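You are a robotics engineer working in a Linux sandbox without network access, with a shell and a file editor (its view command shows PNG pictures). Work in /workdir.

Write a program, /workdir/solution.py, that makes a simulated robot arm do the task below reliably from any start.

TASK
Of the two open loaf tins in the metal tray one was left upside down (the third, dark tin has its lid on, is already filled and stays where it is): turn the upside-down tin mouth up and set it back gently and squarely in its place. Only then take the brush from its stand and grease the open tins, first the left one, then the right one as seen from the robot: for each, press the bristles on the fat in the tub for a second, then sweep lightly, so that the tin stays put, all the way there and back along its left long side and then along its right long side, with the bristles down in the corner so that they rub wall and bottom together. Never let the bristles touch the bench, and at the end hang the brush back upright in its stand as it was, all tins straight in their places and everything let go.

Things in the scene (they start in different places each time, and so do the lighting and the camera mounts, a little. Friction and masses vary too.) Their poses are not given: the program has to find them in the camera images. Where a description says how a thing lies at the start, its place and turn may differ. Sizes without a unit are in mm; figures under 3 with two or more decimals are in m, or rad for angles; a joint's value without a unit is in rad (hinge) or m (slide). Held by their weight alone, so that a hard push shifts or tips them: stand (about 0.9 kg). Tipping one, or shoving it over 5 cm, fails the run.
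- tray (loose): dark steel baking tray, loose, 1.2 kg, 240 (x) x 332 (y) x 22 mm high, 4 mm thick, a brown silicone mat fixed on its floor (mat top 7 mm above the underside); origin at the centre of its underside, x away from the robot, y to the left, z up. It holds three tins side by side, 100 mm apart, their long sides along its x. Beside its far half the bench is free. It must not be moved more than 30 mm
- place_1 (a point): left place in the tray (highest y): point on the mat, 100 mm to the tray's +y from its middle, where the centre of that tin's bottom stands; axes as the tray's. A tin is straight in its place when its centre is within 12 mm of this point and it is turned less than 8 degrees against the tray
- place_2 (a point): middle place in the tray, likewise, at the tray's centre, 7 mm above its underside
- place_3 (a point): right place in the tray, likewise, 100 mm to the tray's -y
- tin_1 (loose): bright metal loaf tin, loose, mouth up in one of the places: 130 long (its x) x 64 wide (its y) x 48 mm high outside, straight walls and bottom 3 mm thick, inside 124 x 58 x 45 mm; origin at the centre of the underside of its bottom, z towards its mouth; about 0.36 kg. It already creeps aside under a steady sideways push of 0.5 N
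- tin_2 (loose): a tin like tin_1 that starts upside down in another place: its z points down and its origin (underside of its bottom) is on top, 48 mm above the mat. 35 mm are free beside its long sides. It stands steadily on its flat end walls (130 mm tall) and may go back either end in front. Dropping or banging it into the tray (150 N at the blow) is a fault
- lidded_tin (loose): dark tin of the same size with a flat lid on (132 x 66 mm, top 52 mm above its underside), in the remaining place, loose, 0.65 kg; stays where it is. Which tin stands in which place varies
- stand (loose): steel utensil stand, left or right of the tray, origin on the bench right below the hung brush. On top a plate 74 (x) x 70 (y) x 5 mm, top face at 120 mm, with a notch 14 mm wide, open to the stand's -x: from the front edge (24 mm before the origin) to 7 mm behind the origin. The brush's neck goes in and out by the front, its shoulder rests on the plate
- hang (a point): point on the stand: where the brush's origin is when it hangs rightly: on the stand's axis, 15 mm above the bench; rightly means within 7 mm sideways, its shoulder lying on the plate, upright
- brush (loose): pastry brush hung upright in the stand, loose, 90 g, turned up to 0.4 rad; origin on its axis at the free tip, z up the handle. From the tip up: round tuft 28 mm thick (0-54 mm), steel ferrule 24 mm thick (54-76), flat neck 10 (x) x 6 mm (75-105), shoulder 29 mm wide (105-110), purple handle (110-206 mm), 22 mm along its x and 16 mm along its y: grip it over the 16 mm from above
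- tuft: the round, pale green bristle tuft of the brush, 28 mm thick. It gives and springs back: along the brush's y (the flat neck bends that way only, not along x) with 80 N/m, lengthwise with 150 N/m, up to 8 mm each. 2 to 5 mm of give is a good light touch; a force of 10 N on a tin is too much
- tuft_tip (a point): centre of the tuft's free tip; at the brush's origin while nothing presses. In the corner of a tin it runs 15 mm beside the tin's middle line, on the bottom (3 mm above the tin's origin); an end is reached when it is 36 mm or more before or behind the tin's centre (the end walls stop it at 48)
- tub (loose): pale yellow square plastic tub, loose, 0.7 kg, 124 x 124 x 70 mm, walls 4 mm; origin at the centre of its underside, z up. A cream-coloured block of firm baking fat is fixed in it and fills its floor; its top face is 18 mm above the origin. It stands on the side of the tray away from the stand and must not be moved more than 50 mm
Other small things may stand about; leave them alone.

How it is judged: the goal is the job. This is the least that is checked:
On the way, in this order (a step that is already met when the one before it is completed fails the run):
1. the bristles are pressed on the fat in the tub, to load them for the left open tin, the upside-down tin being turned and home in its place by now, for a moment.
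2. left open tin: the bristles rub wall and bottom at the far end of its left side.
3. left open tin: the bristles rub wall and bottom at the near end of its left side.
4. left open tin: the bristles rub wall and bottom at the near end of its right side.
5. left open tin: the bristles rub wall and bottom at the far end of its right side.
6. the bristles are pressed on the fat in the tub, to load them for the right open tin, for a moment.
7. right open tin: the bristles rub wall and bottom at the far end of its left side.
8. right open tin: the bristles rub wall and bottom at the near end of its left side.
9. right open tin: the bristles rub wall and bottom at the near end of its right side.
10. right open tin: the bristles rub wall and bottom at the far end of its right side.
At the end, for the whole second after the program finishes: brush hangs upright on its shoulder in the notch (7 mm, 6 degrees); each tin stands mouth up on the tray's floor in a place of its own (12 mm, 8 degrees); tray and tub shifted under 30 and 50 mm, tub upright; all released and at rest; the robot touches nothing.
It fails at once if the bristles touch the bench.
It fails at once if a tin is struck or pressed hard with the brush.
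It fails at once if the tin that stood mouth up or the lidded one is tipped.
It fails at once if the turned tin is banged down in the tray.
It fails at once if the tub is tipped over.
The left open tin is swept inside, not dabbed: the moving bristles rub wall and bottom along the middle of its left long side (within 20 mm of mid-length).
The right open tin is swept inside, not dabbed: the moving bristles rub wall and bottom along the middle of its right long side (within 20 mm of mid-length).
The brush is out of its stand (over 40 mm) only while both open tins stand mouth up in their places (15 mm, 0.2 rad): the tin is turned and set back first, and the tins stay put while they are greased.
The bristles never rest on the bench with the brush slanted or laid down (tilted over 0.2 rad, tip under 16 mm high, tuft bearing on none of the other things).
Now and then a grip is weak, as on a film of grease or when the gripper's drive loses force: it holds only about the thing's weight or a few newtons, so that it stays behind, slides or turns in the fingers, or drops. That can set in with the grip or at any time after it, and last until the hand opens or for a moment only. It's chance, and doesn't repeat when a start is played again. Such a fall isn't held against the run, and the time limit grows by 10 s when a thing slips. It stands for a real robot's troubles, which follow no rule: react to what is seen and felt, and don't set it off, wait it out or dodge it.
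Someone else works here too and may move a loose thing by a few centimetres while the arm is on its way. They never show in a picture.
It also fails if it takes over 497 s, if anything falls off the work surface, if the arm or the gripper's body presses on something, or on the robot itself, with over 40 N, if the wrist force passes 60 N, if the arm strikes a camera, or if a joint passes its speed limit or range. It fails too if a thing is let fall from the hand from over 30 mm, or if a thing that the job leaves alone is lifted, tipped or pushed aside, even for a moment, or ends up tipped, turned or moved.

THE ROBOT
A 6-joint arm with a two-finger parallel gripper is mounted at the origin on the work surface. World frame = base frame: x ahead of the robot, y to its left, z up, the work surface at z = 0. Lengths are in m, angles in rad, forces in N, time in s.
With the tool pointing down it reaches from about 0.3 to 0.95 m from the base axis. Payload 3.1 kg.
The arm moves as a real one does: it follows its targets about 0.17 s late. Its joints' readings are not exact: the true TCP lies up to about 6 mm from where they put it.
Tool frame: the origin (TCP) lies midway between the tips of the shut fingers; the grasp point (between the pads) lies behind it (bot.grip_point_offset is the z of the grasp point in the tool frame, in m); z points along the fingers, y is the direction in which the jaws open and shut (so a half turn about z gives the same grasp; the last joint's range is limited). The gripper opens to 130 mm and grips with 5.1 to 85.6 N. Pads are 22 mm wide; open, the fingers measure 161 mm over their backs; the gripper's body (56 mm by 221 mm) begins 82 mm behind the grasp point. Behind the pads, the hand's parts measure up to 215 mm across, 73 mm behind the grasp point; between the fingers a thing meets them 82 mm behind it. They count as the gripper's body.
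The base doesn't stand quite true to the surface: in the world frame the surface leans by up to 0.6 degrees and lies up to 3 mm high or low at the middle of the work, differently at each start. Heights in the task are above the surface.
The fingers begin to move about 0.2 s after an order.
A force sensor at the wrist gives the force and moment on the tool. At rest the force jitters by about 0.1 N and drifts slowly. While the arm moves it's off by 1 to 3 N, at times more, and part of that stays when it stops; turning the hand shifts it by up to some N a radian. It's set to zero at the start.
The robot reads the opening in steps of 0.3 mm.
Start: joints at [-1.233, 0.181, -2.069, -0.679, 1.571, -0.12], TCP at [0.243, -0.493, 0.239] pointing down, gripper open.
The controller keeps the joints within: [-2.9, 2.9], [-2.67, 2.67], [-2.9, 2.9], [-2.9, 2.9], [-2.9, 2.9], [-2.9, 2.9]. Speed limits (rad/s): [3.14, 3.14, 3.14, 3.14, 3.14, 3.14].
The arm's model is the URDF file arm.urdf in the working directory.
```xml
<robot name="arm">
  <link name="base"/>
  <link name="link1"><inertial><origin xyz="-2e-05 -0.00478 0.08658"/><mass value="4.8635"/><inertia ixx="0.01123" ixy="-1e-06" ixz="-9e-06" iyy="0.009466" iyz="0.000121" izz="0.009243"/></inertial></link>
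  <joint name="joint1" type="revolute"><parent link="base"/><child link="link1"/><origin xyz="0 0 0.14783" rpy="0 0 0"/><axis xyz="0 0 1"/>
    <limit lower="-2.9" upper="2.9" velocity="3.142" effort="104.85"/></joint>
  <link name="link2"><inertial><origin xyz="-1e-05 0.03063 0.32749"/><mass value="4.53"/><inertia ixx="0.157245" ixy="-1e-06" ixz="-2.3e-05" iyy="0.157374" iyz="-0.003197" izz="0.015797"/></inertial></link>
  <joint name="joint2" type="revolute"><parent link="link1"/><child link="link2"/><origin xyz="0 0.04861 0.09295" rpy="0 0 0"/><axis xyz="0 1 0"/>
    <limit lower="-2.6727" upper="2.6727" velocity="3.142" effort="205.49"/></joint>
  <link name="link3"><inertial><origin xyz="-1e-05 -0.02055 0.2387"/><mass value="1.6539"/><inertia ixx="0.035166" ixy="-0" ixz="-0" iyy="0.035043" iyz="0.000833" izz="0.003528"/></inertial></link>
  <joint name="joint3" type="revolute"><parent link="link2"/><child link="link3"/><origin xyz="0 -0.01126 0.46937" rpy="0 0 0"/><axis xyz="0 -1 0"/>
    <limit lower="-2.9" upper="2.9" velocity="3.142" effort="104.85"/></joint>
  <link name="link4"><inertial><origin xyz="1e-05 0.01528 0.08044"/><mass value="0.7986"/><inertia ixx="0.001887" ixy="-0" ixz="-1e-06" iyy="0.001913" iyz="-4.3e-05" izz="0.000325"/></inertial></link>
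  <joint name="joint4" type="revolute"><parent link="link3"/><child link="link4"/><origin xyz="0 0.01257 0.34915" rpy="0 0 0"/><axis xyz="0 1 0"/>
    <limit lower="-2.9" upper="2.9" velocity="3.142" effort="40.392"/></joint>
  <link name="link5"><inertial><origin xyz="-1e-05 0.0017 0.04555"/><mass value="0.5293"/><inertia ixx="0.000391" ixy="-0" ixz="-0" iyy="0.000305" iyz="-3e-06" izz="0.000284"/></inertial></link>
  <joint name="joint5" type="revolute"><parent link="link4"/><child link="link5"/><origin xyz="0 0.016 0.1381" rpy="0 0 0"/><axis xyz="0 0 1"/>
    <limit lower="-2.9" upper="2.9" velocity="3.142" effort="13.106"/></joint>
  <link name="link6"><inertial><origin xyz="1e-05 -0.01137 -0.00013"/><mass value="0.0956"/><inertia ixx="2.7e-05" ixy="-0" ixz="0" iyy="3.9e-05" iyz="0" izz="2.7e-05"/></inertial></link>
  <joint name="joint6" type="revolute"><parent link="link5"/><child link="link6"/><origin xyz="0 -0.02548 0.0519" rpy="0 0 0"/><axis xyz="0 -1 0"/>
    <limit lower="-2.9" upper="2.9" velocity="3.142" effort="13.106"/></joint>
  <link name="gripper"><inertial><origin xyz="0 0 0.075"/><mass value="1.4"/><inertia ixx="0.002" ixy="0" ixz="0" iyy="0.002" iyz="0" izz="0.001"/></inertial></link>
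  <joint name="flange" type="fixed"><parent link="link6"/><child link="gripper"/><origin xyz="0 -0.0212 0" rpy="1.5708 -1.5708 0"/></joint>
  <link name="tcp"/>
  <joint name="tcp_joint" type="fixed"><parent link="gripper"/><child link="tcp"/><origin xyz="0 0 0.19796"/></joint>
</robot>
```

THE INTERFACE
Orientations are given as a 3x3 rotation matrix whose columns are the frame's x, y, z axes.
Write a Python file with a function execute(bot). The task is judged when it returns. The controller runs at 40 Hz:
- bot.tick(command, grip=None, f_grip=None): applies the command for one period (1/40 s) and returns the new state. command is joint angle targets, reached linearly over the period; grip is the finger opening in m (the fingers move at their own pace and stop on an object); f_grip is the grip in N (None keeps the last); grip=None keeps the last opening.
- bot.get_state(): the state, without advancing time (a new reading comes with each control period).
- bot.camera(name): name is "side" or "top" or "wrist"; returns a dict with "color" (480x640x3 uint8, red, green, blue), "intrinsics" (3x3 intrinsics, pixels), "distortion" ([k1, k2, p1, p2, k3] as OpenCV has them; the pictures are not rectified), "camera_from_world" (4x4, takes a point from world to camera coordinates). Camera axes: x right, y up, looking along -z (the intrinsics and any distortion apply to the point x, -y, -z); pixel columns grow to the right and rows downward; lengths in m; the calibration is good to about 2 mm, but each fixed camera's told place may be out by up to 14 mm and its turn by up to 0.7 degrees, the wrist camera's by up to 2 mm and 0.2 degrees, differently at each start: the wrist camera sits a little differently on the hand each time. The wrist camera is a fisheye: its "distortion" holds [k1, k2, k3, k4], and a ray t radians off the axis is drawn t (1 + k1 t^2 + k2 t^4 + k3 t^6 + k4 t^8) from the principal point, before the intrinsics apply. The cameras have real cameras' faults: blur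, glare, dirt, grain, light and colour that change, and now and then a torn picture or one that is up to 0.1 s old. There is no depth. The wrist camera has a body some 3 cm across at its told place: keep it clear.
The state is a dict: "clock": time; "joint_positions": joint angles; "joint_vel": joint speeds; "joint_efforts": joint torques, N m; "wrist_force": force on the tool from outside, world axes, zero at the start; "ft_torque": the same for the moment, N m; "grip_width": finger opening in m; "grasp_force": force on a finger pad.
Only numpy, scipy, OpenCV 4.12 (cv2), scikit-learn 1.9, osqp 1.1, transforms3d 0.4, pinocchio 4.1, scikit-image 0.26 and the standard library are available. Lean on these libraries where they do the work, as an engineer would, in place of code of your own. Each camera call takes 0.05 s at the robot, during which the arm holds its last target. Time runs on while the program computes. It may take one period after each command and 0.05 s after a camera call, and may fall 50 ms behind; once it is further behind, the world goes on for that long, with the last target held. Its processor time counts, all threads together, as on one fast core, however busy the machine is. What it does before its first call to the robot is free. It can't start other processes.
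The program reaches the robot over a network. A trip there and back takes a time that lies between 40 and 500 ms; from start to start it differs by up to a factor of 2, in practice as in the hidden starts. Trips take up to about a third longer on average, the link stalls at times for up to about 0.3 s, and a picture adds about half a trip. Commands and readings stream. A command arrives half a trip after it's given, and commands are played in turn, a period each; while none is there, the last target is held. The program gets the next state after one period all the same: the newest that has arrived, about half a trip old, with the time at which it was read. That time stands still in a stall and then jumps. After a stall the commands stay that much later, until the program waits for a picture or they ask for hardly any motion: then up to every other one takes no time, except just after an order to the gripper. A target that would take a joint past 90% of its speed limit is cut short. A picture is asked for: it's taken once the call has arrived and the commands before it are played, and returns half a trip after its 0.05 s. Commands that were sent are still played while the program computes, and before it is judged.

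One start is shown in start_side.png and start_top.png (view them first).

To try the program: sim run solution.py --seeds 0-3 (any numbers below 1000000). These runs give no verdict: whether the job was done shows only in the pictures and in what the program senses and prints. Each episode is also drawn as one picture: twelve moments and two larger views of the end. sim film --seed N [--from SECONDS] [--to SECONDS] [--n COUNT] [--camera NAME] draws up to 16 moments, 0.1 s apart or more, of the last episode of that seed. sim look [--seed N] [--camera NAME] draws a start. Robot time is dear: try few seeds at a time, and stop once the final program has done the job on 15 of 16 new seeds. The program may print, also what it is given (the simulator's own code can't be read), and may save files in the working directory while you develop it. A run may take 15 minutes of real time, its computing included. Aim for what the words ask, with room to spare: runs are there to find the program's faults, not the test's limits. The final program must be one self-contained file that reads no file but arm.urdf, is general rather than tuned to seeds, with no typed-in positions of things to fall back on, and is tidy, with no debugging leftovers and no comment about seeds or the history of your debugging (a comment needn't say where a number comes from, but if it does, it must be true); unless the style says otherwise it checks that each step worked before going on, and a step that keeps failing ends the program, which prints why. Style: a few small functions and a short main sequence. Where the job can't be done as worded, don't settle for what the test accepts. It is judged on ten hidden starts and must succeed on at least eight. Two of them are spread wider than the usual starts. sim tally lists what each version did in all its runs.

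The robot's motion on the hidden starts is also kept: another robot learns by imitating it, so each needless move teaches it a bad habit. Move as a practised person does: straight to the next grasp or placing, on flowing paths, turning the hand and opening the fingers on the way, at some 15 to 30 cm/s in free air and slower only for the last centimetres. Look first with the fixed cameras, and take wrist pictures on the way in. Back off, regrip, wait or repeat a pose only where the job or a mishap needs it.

View /workdir/start_side.png

View /workdir/start_top.png

```bash
cd /workdir; ls -la; cat arm.urdf | head -50; sim --help; nproc; python3 --version
```

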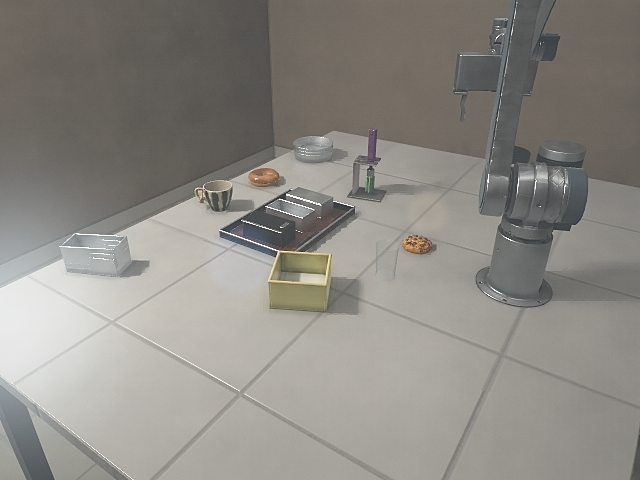

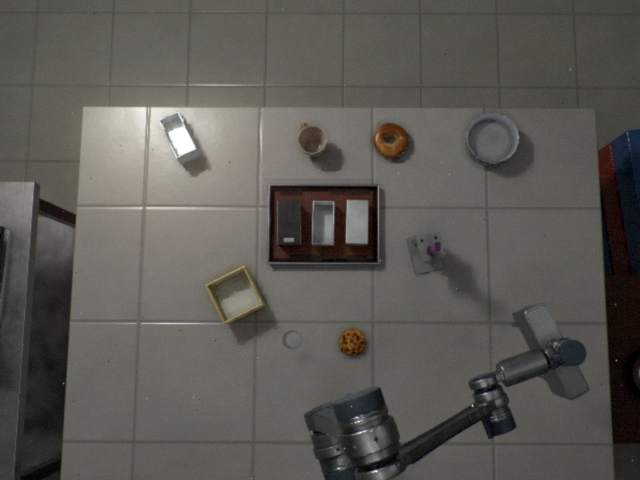

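```text
total 756
drwxr-xr-x  3 agent agent   4096 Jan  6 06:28 .
drwxr-xr-x 23 root  root    4096 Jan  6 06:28 ..
-rw-r--r--  1 agent agent   3044 Jan  1  1970 arm.urdf
drwxr-xr-x  2 agent agent   4096 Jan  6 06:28 pics
-rw-r--r--  1 agent agent 350672 Jan  1  1970 start_side.png
-rw-r--r--  1 agent agent 404587 Jan  1  1970 start_top.png
<robot name="arm">
  <link name="base"/>
  <link name="link1"><inertial><origin xyz="-2e-05 -0.00478 0.08658"/><mass value="4.8635"/><inertia ixx="0.01123" ixy="-1e-06" ixz="-9e-06" iyy="0.009466" iyz="0.000121" izz="0.009243"/></inertial></link>
  <joint name="joint1" type="revolute"><parent link="base"/><child link="link1"/><origin xyz="0 0 0.14783" rpy="0 0 0"/><axis xyz="0 0 1"/>
    <limit lower="-2.9" upper="2.9" velocity="3.142" effort="104.85"/></joint>
  <link name="link2"><inertial><origin xyz="-1e-05 0.03063 0.32749"/><mass value="4.53"/><inertia ixx="0.157245" ixy="-1e-06" ixz="-2.3e-05" iyy="0.157374" iyz="-0.003197" izz="0.015797"/></inertial></link>
  <joint name="joint2" type="revolute"><parent link="link1"/><child link="link2"/><origin xyz="0 0.04861 0.09295" rpy="0 0 0"/><axis xyz="0 1 0"/>
    <limit lower="-2.6727" upper="2.6727" velocity="3.142" effort="205.49"/></joint>
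  <link name="link3"><inertial><origin xyz="-1e-05 -0.02055 0.2387"/><mass value="1.6539"/><inertia ixx="0.035166" ixy="-0" ixz="-0" iyy="0.035043" iyz="0.000833" izz="0.003528"/></inertial></link>
  <joint name="joint3" type="revolute"><parent link="link2"/><child link="link3"/><origin xyz="0 -0.01126 0.46937" rpy="0 0 0"/><axis xyz="0 -1 0"/>
    <limit lower="-2.9" upper="2.9" velocity="3.142" effort="104.85"/></joint>
  <link name="link4"><inertial><origin xyz="1e-05 0.01528 0.08044"/><mass value="0.7986"/><inertia ixx="0.001887" ixy="-0" ixz="-1e-06" iyy="0.001913" iyz="-4.3e-05" izz="0.000325"/></inertial></link>
  <joint name="joint4" type="revolute"><parent link="link3"/><child link="link4"/><origin xyz="0 0.01257 0.34915" rpy="0 0 0"/><axis xyz="0 1 0"/>
    <limit lower="-2.9" upper="2.9" velocity="3.142" effort="40.392"/></joint>
  <link name="link5"><inertial><origin xyz="-1e-05 0.0017 0.04555"/><mass value="0.5293"/><inertia ixx="0.000391" ixy="-0" ixz="-0" iyy="0.000305" iyz="-3e-06" izz="0.000284"/></inertial></link>
  <joint name="joint5" type="revolute"><parent link="link4"/><child link="link5"/><origin xyz="0 0.016 0.1381" rpy="0 0 0"/><axis xyz="0 0 1"/>
    <limit lower="-2.9" upper="2.9" velocity="3.142" effort="13.106"/></joint>
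  <link name="link6"><inertial><origin xyz="1e-05 -0.01137 -0.00013"/><mass value="0.0956"/><inertia ixx="2.7e-05" ixy="-0" ixz="0" iyy="3.9e-05" iyz="0" izz="2.7e-05"/></inertial></link>
  <joint name="joint6" type="revolute"><parent link="link5"/><child link="link6"/><origin xyz="0 -0.02548 0.0519" rpy="0 0 0"/><axis xyz="0 -1 0"/>
    <limit lower="-2.9" upper="2.9" velocity="3.142" effort="13.106"/></joint>
  <link name="gripper"><inertial><origin xyz="0 0 0.075"/><mass value="1.4"/><inertia ixx="0.002" ixy="0" ixz="0" iyy="0.002" iyz="0" izz="0.001"/></inertial></link>
  <joint name="flange" type="fixed"><parent link="link6"/><child link="gripper"/><origin xyz="0 -0.0212 0" rpy="1.5708 -1.5708 0"/></joint>
  <link name="tcp"/>
  <joint name="tcp_joint" type="fixed"><parent link="gripper"/><child link="tcp"/><origin xyz="0 0 0.19796"/></joint>
</robot>usage: sim [-h] {run,look,film,tally} ...

positional arguments:
  {run,look,film,tally}

options:
  -h, --help            show this help message and exit
4
Python 3.13.15
```

```bash
cd /workdir; sim run --help; sim look --help; sim film --help; sim tally; ls pics; for s in 0 1 2 3 4 5; do sim look --seed $s; done; ls pics
```

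```text
usage: sim run [-h] [--seeds SEEDS] [--film] program

positional arguments:
  program

options:
  -h, --help     show this help message and exit
  --seeds SEEDS
  --film
usage: sim look [-h] [--seed SEED] [--camera CAMERA]

options:
  -h, --help       show this help message and exit
  --seed SEED
  --camera CAMERA
usage: sim film [-h] [--seed SEED] [--from START] [--to STOP] [--n N]
                [--camera CAMERA]

options:
  -h, --help       show this help message and exit
  --seed SEED
  --from START
  --to STOP
  --n N
  --camera CAMERA
no runs yet
picture: /workdir/pics/look_1.png
picture: /workdir/pics/look_2.png
picture: /workdir/pics/look_3.png
picture: /workdir/pics/look_4.png
picture: /workdir/pics/look_5.png
picture: /workdir/pics/look_6.png
look_1.png
look_2.png
look_3.png
look_4.png
look_5.png
look_6.png
```

```bash
cd /workdir; python3 -c "
import cv2
for i in range(1,7): print(cv2.imread(f'pics/look_{i}.png').shape)"
```

View /workdir/pics/look_2.png

```text
(480, 640, 3)
(480, 640, 3)
(480, 640, 3)
(480, 640, 3)
(480, 640, 3)
(480, 640, 3)
```

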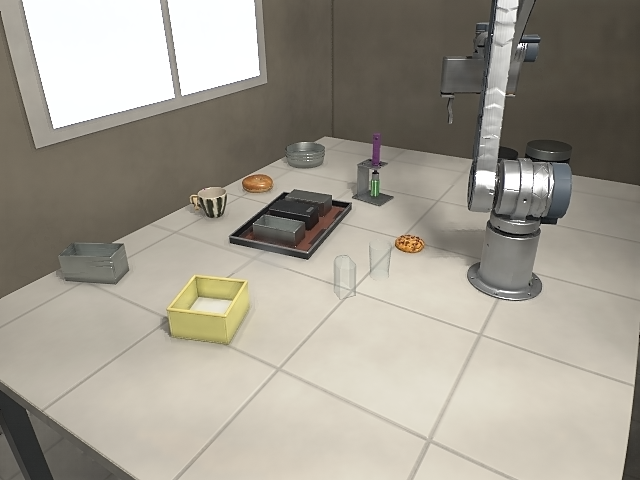

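```bash
cd /workdir; rm pics/*; mkdir -p looks; for s in $(seq 0 11); do p=$(sim look --seed $s --camera top | awk '{print $2}'); cp $p looks/top_$s.png; p=$(sim look --seed $s --camera side | awk '{print $2}'); cp $p looks/side_$s.png; done; python3 -c "
import cv2,numpy as np
for n in ['top','side']:
  im=[cv2.imread(f'looks/{n}_{i}.png') for i in range(12)]
  cv2.imwrite(f'm_{n}.png',np.vstack([np.hstack(im[i*3:i*3+3]) for i in range(4)]))"
```

View /workdir/m_top.png

View /workdir/m_side.png

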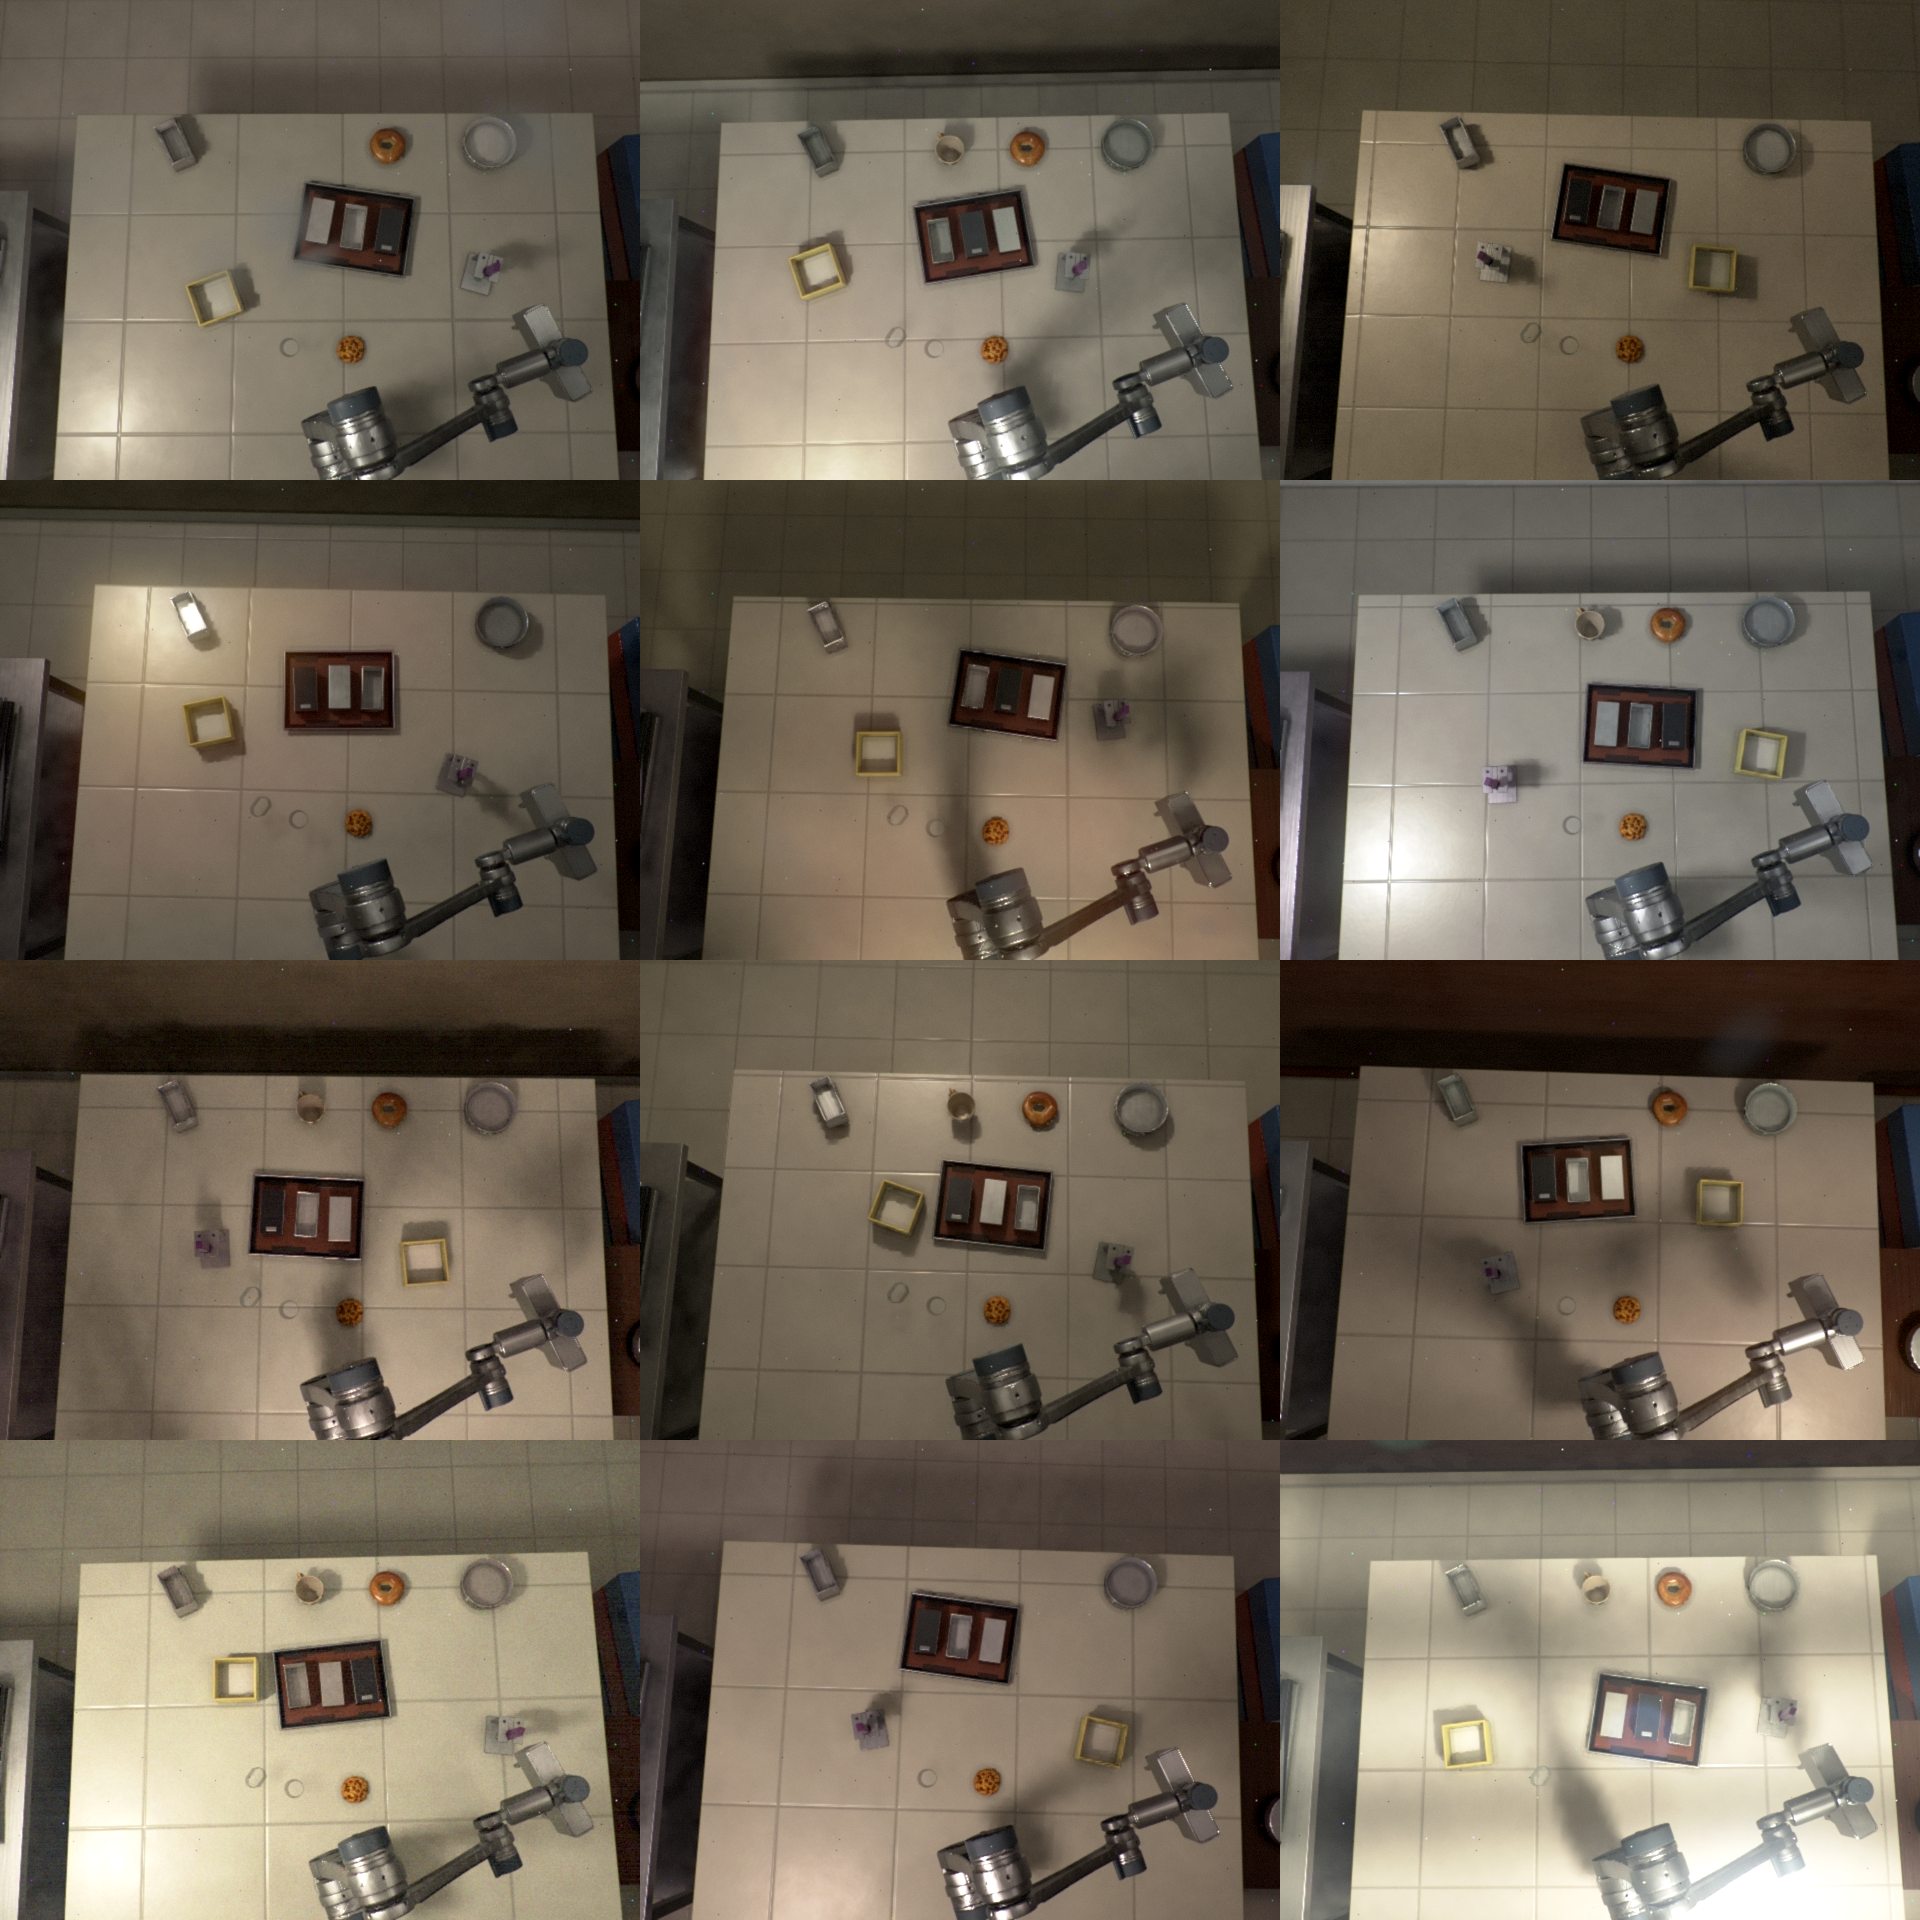

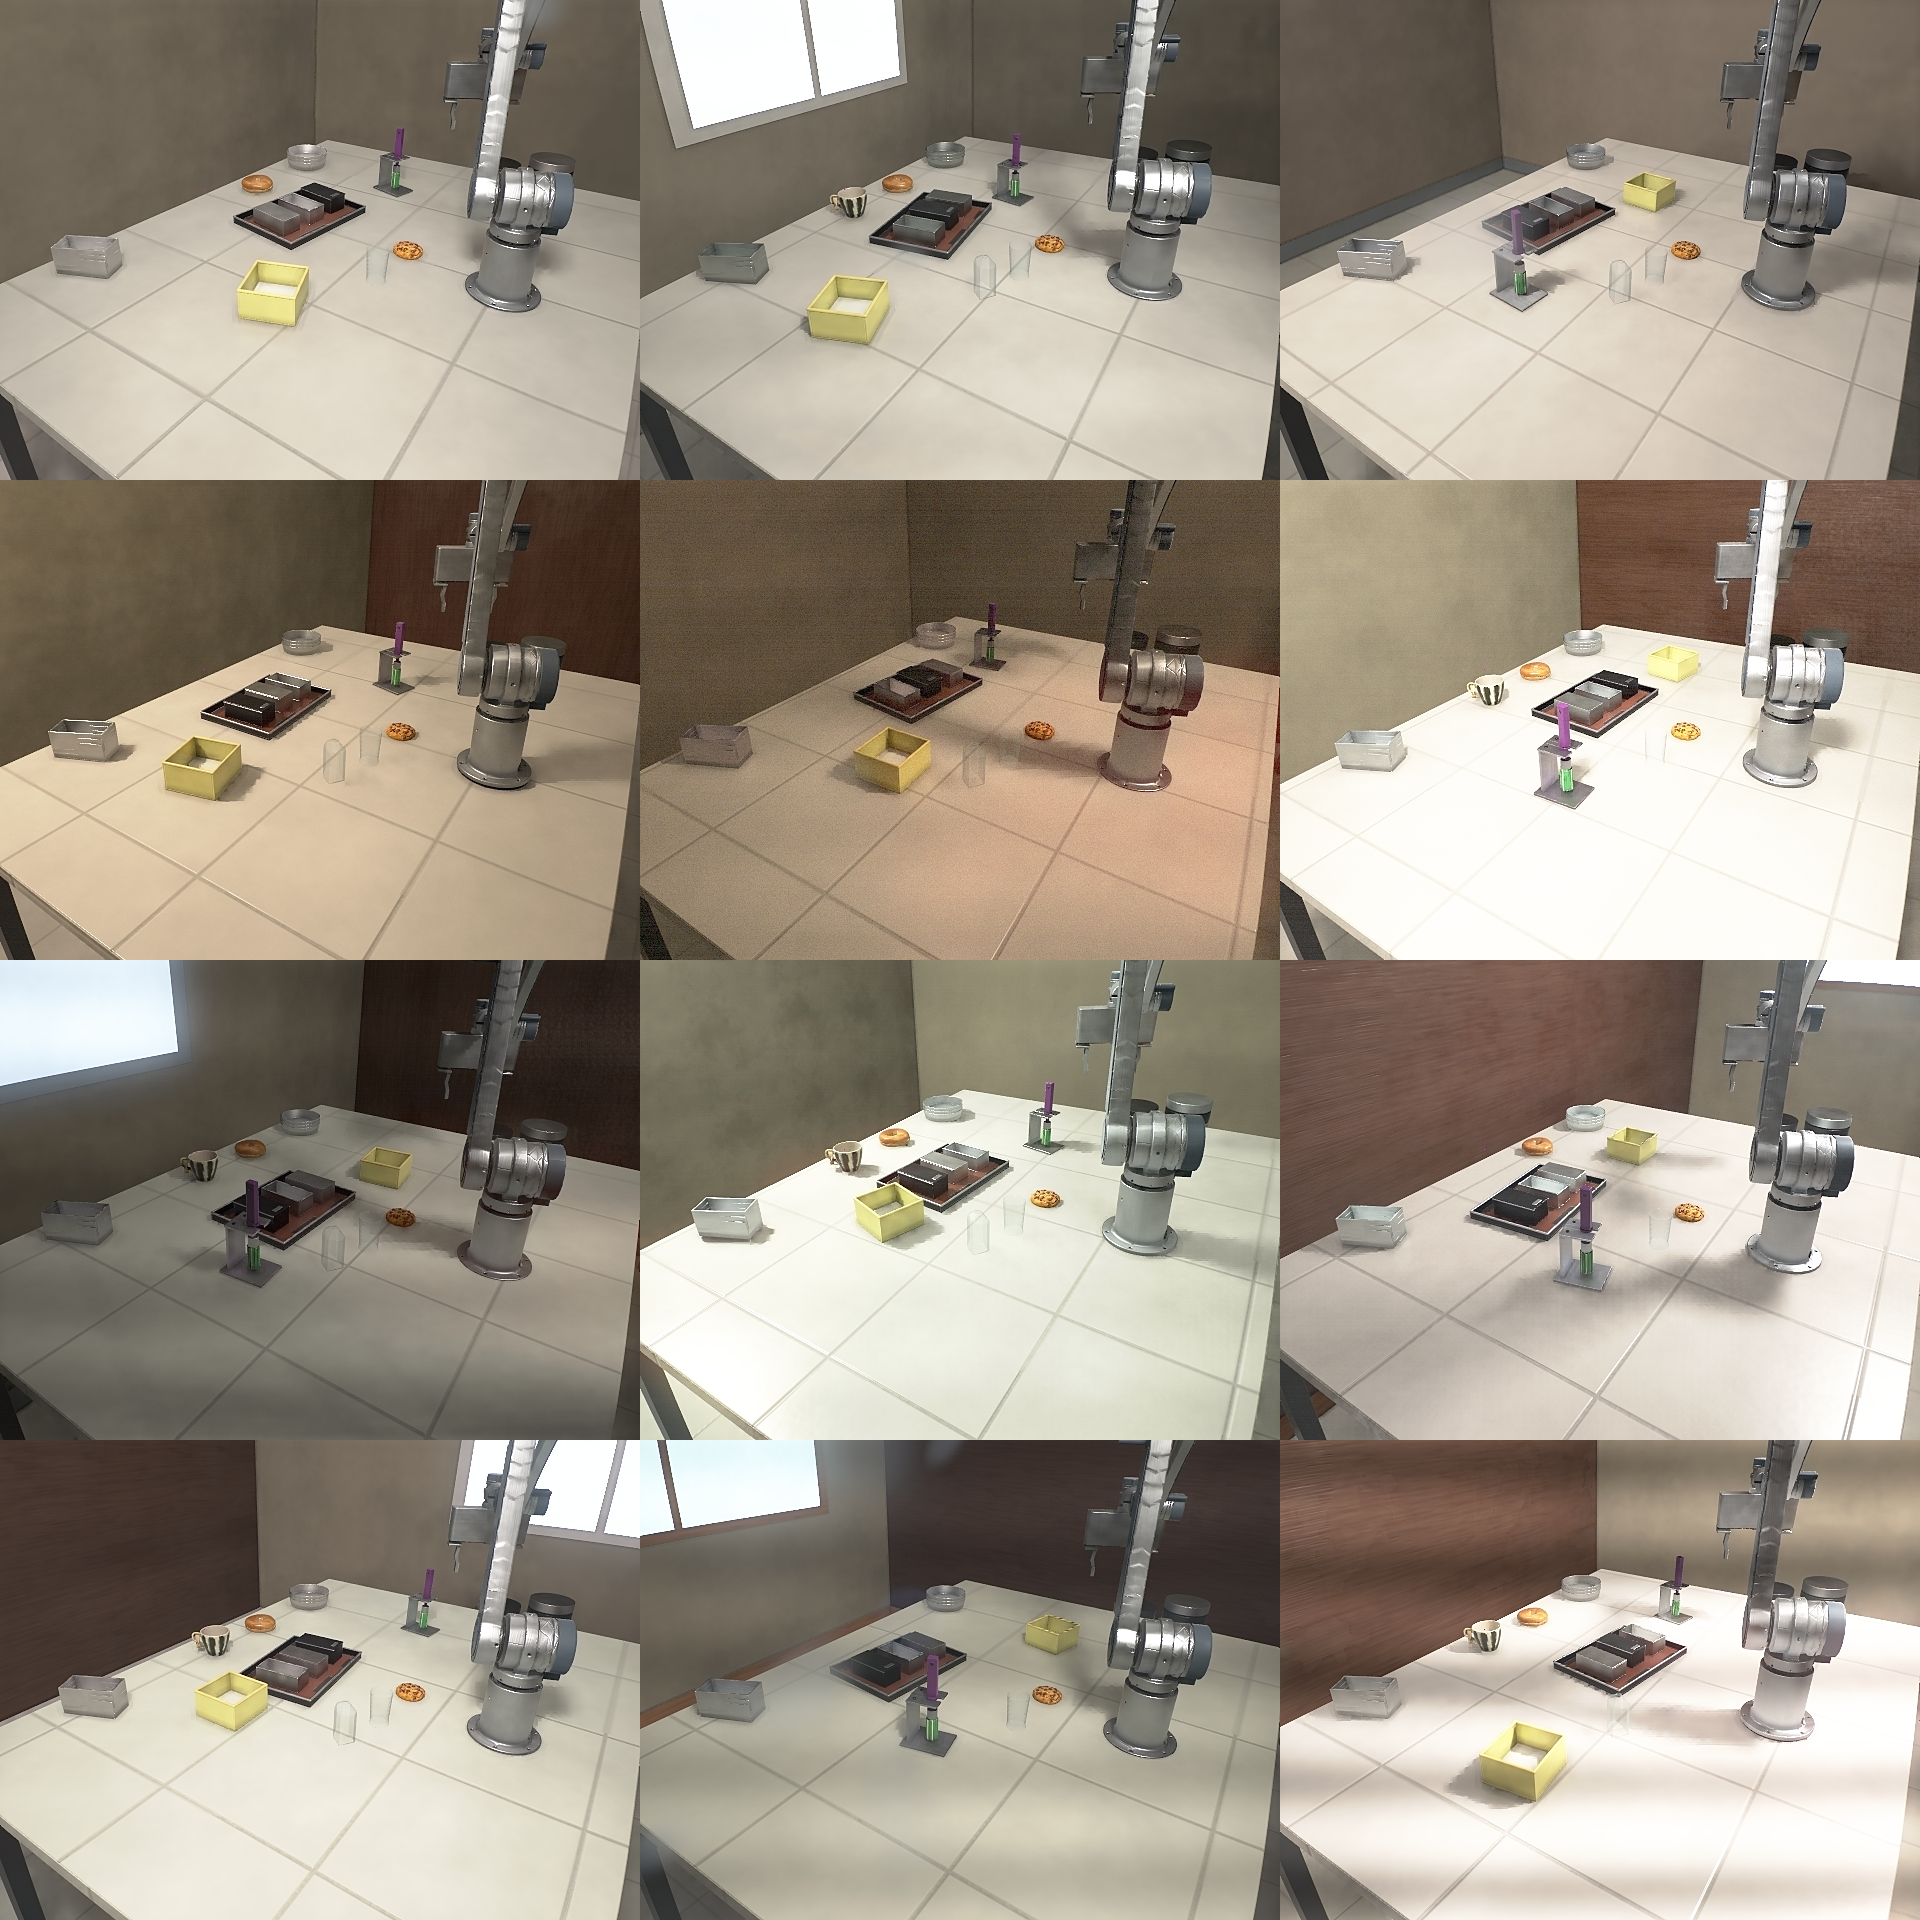

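```bash
cd /workdir; mkdir -p data dev; cat > dev/probe.py <<'E'
import numpy as np, pinocchio as pin, pickle, time, os
from scipy.spatial.transform import Rotation as Rot
M=pin.buildModelFromUrdf('arm.urdf'); D=M.createData(); F=M.getFrameId('tcp')
def fk(q):
    pin.framesForwardKinematics(M,D,np.array(q)); return D.oMf[F].homogeneous.copy()
def ik(T,q):
    q=np.array(q)
    for i in range(30):
        C=fk(q); e=np.r_[T[:3,3]-C[:3,3],pin.log3(T[:3,:3]@C[:3,:3].T)]
        if np.abs(e).max()<1e-6:break
        q+=np.linalg.solve(pin.computeFrameJacobian(M,D,q,F,pin.LOCAL_WORLD_ALIGNED),e)
    return q
def execute(bot):
    log=[];pics=[]
    s=bot.get_state(); print(s, bot.grip_point_offset,[a for a in dir(bot) if a[0]!='_'])
    q=np.array(s['joint_positions']); print(fk(q).round(3))
    def snap(n):
        t=bot.get_state()['clock']; c=bot.camera(n); s=bot.get_state(); pics.append((n,c,s)); print(n,t,s['clock'])
        return c
    for n in ['top','side','wrist']:
        c=snap(n); print(c['intrinsics'],c['distortion'],np.linalg.inv(c['camera_from_world']).round(3))
    X=np.linalg.inv(fk(q))@np.linalg.inv(c['camera_from_world']); print('cam in tool',X.round(4))
    def go(p,R,T,g=None):
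        nonlocal q
        A=fk(q); w=pin.log3(R@A[:3,:3].T); n=int(T*40)
        for i in range(1,n+21):
            u=min(i/n,1);u=u**3*(10-15*u+6*u*u)
            B=np.eye(4);B[:3,3]=A[:3,3]+u*(np.array(p)-A[:3,3]);B[:3,:3]=pin.exp3(u*w)@A[:3,:3]
            q=ik(B,q); log.append((q.copy(),bot.tick(q,grip=g)))
    R0=fk(q)[:3,:3]
    Rd=np.diag([1.,-1,-1]) if R0[0,0]>0 else np.diag([-1.,1,-1])
    go([.3,-.48,.3],R0,1)
    go([.45,-.33,.28],Rd,2);snap('wrist')
    go([.6,0,.25],Rd,2.5);snap('wrist');snap('side')
    go([.6,0,.15],Rd,1,g=0.09);snap('wrist')
    go([.6,0,.14],Rd,2);go([.6,0,.13],Rd,1);go([.6,0,.14],Rd,1);go([.68,0,.14],Rd,2);go([.6,0,.14],Rd,2)
    go([.6,0,.15],Rot.from_rotvec([0,.9,0]).as_matrix()@Rd,2);snap('wrist');snap('side');snap('top')
    go([.6,0,.2],Rot.from_rotvec([0,-.6,0]).as_matrix()@Rd,2.5);snap('wrist');snap('side');snap('top')
    go([.55,0.1,.3],Rd,2,g=0.0)
    go([.45,.33,.28],Rd,2);snap('wrist')
    pickle.dump((log,pics),open(f'data/probe{len(os.listdir("data"))}.pk','wb'))
E
time sim run dev/probe.py --seeds 1; ls data
```

```text
seed 1: ran (38.33 s)
  peaks (forces smoothed over 0.04 s; joint_speed as a share of its limit): {'wrist_N': 1.42, 'joint_speed': 0.6}
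  printed:
    {'clock': 0.0, 'joint_positions': array([-1.23458891,  0.18484849, -2.073477  , -0.67684581,  1.56823212,
           -0.12008833]), 'joint_vel': array([-0.00070378,  0.00300366, -0.00574901,  0.00264355,  0.00407949,
            0.00334445]), 'joint_efforts': array([ 1.09710627e-01, -2.18357431e+01,  1.45945752e+01, -4.35287873e+00,
            1.48785180e-01,  1.41282887e-02]), 'wrist_force': array([0., 0., 0.]), 'ft_torque': array([0.00690342, 0.00460202, 0.00260129]), 'grasp_force': 0.0, 'grip_width': 0.130465} -0.0115 ['IKError', 'camera', 'get_state', 'grip_point_offset', 'tick']
    [[ 0.441 -0.898 -0.006  0.241]
     [-0.898 -0.441  0.009 -0.492]
     [-0.011  0.001 -1.     0.234]
     [ 0.     0.     0.     1.   ]]
    top 0.0 0.3583
    [[605.06666667   0.         336.3       ]
     [  0.         605.06666667 253.76666667]
     [  0.           0.           1.        ]] [-0.0024  0.      0.      0.      0.    ] [[-0.02   0.989 -0.148  0.255]
     [-1.    -0.021 -0.007  0.017]
     [-0.01   0.148  0.989  1.806]
     [ 0.     0.     0.     1.   ]]
    side 0.3583 0.9
    [[487.3   0.  311.8]
     [  0.  487.3 209.8]
     [  0.    0.    1. ]] [ 0.16 -0.22  0.    0.    0.  ] [[-0.846  0.225 -0.484 -0.152]
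     [-0.533 -0.373  0.759  1.067]
     [-0.01   0.9    0.436  0.664]
     [ 0.     0.     0.     1.   ]]
    wrist 0.9 1.425
    [[178.73333333   0.         318.51333333]
     [  0.         178.73333333 242.95333333]
     [  0.           0.           1.        ]] [ 0.07309 -0.02829  0.00296 -0.00042] [[-0.898  0.427  0.107  0.268]
     [-0.44  -0.872 -0.214 -0.554]
     [ 0.002 -0.239  0.971  0.412]
     [ 0.     0.     0.     1.   ]]
    cam in tool [[-3.000e-04  9.736e-01  2.281e-01  6.630e-02]
     [ 1.000e+00  4.000e-04 -4.000e-04  3.900e-03]
     [-4.000e-04  2.281e-01 -9.736e-01 -1.788e-01]
     [ 0.000e+00  0.000e+00  0.000e+00  1.000e+00]]
    wrist 5.425 5.975
    wrist 8.9583 9.5083
    side 9.5083 10.0583
    wrist 11.5417 12.0833
    wrist 25.0833 25.6
    side 25.6 26.1583
    top 26.1583 26.6833
    wrist 29.7 30.2417
    side 30.2417 30.8167
    top 30.8167 31.3167
    wrist 36.325 36.875
seed 1 drawn, picture: /workdir/pics/film_1_1.png
1 run
probe0.pk

real	0m42.557s
user	0m0.022s
sys	0m0.017s
```

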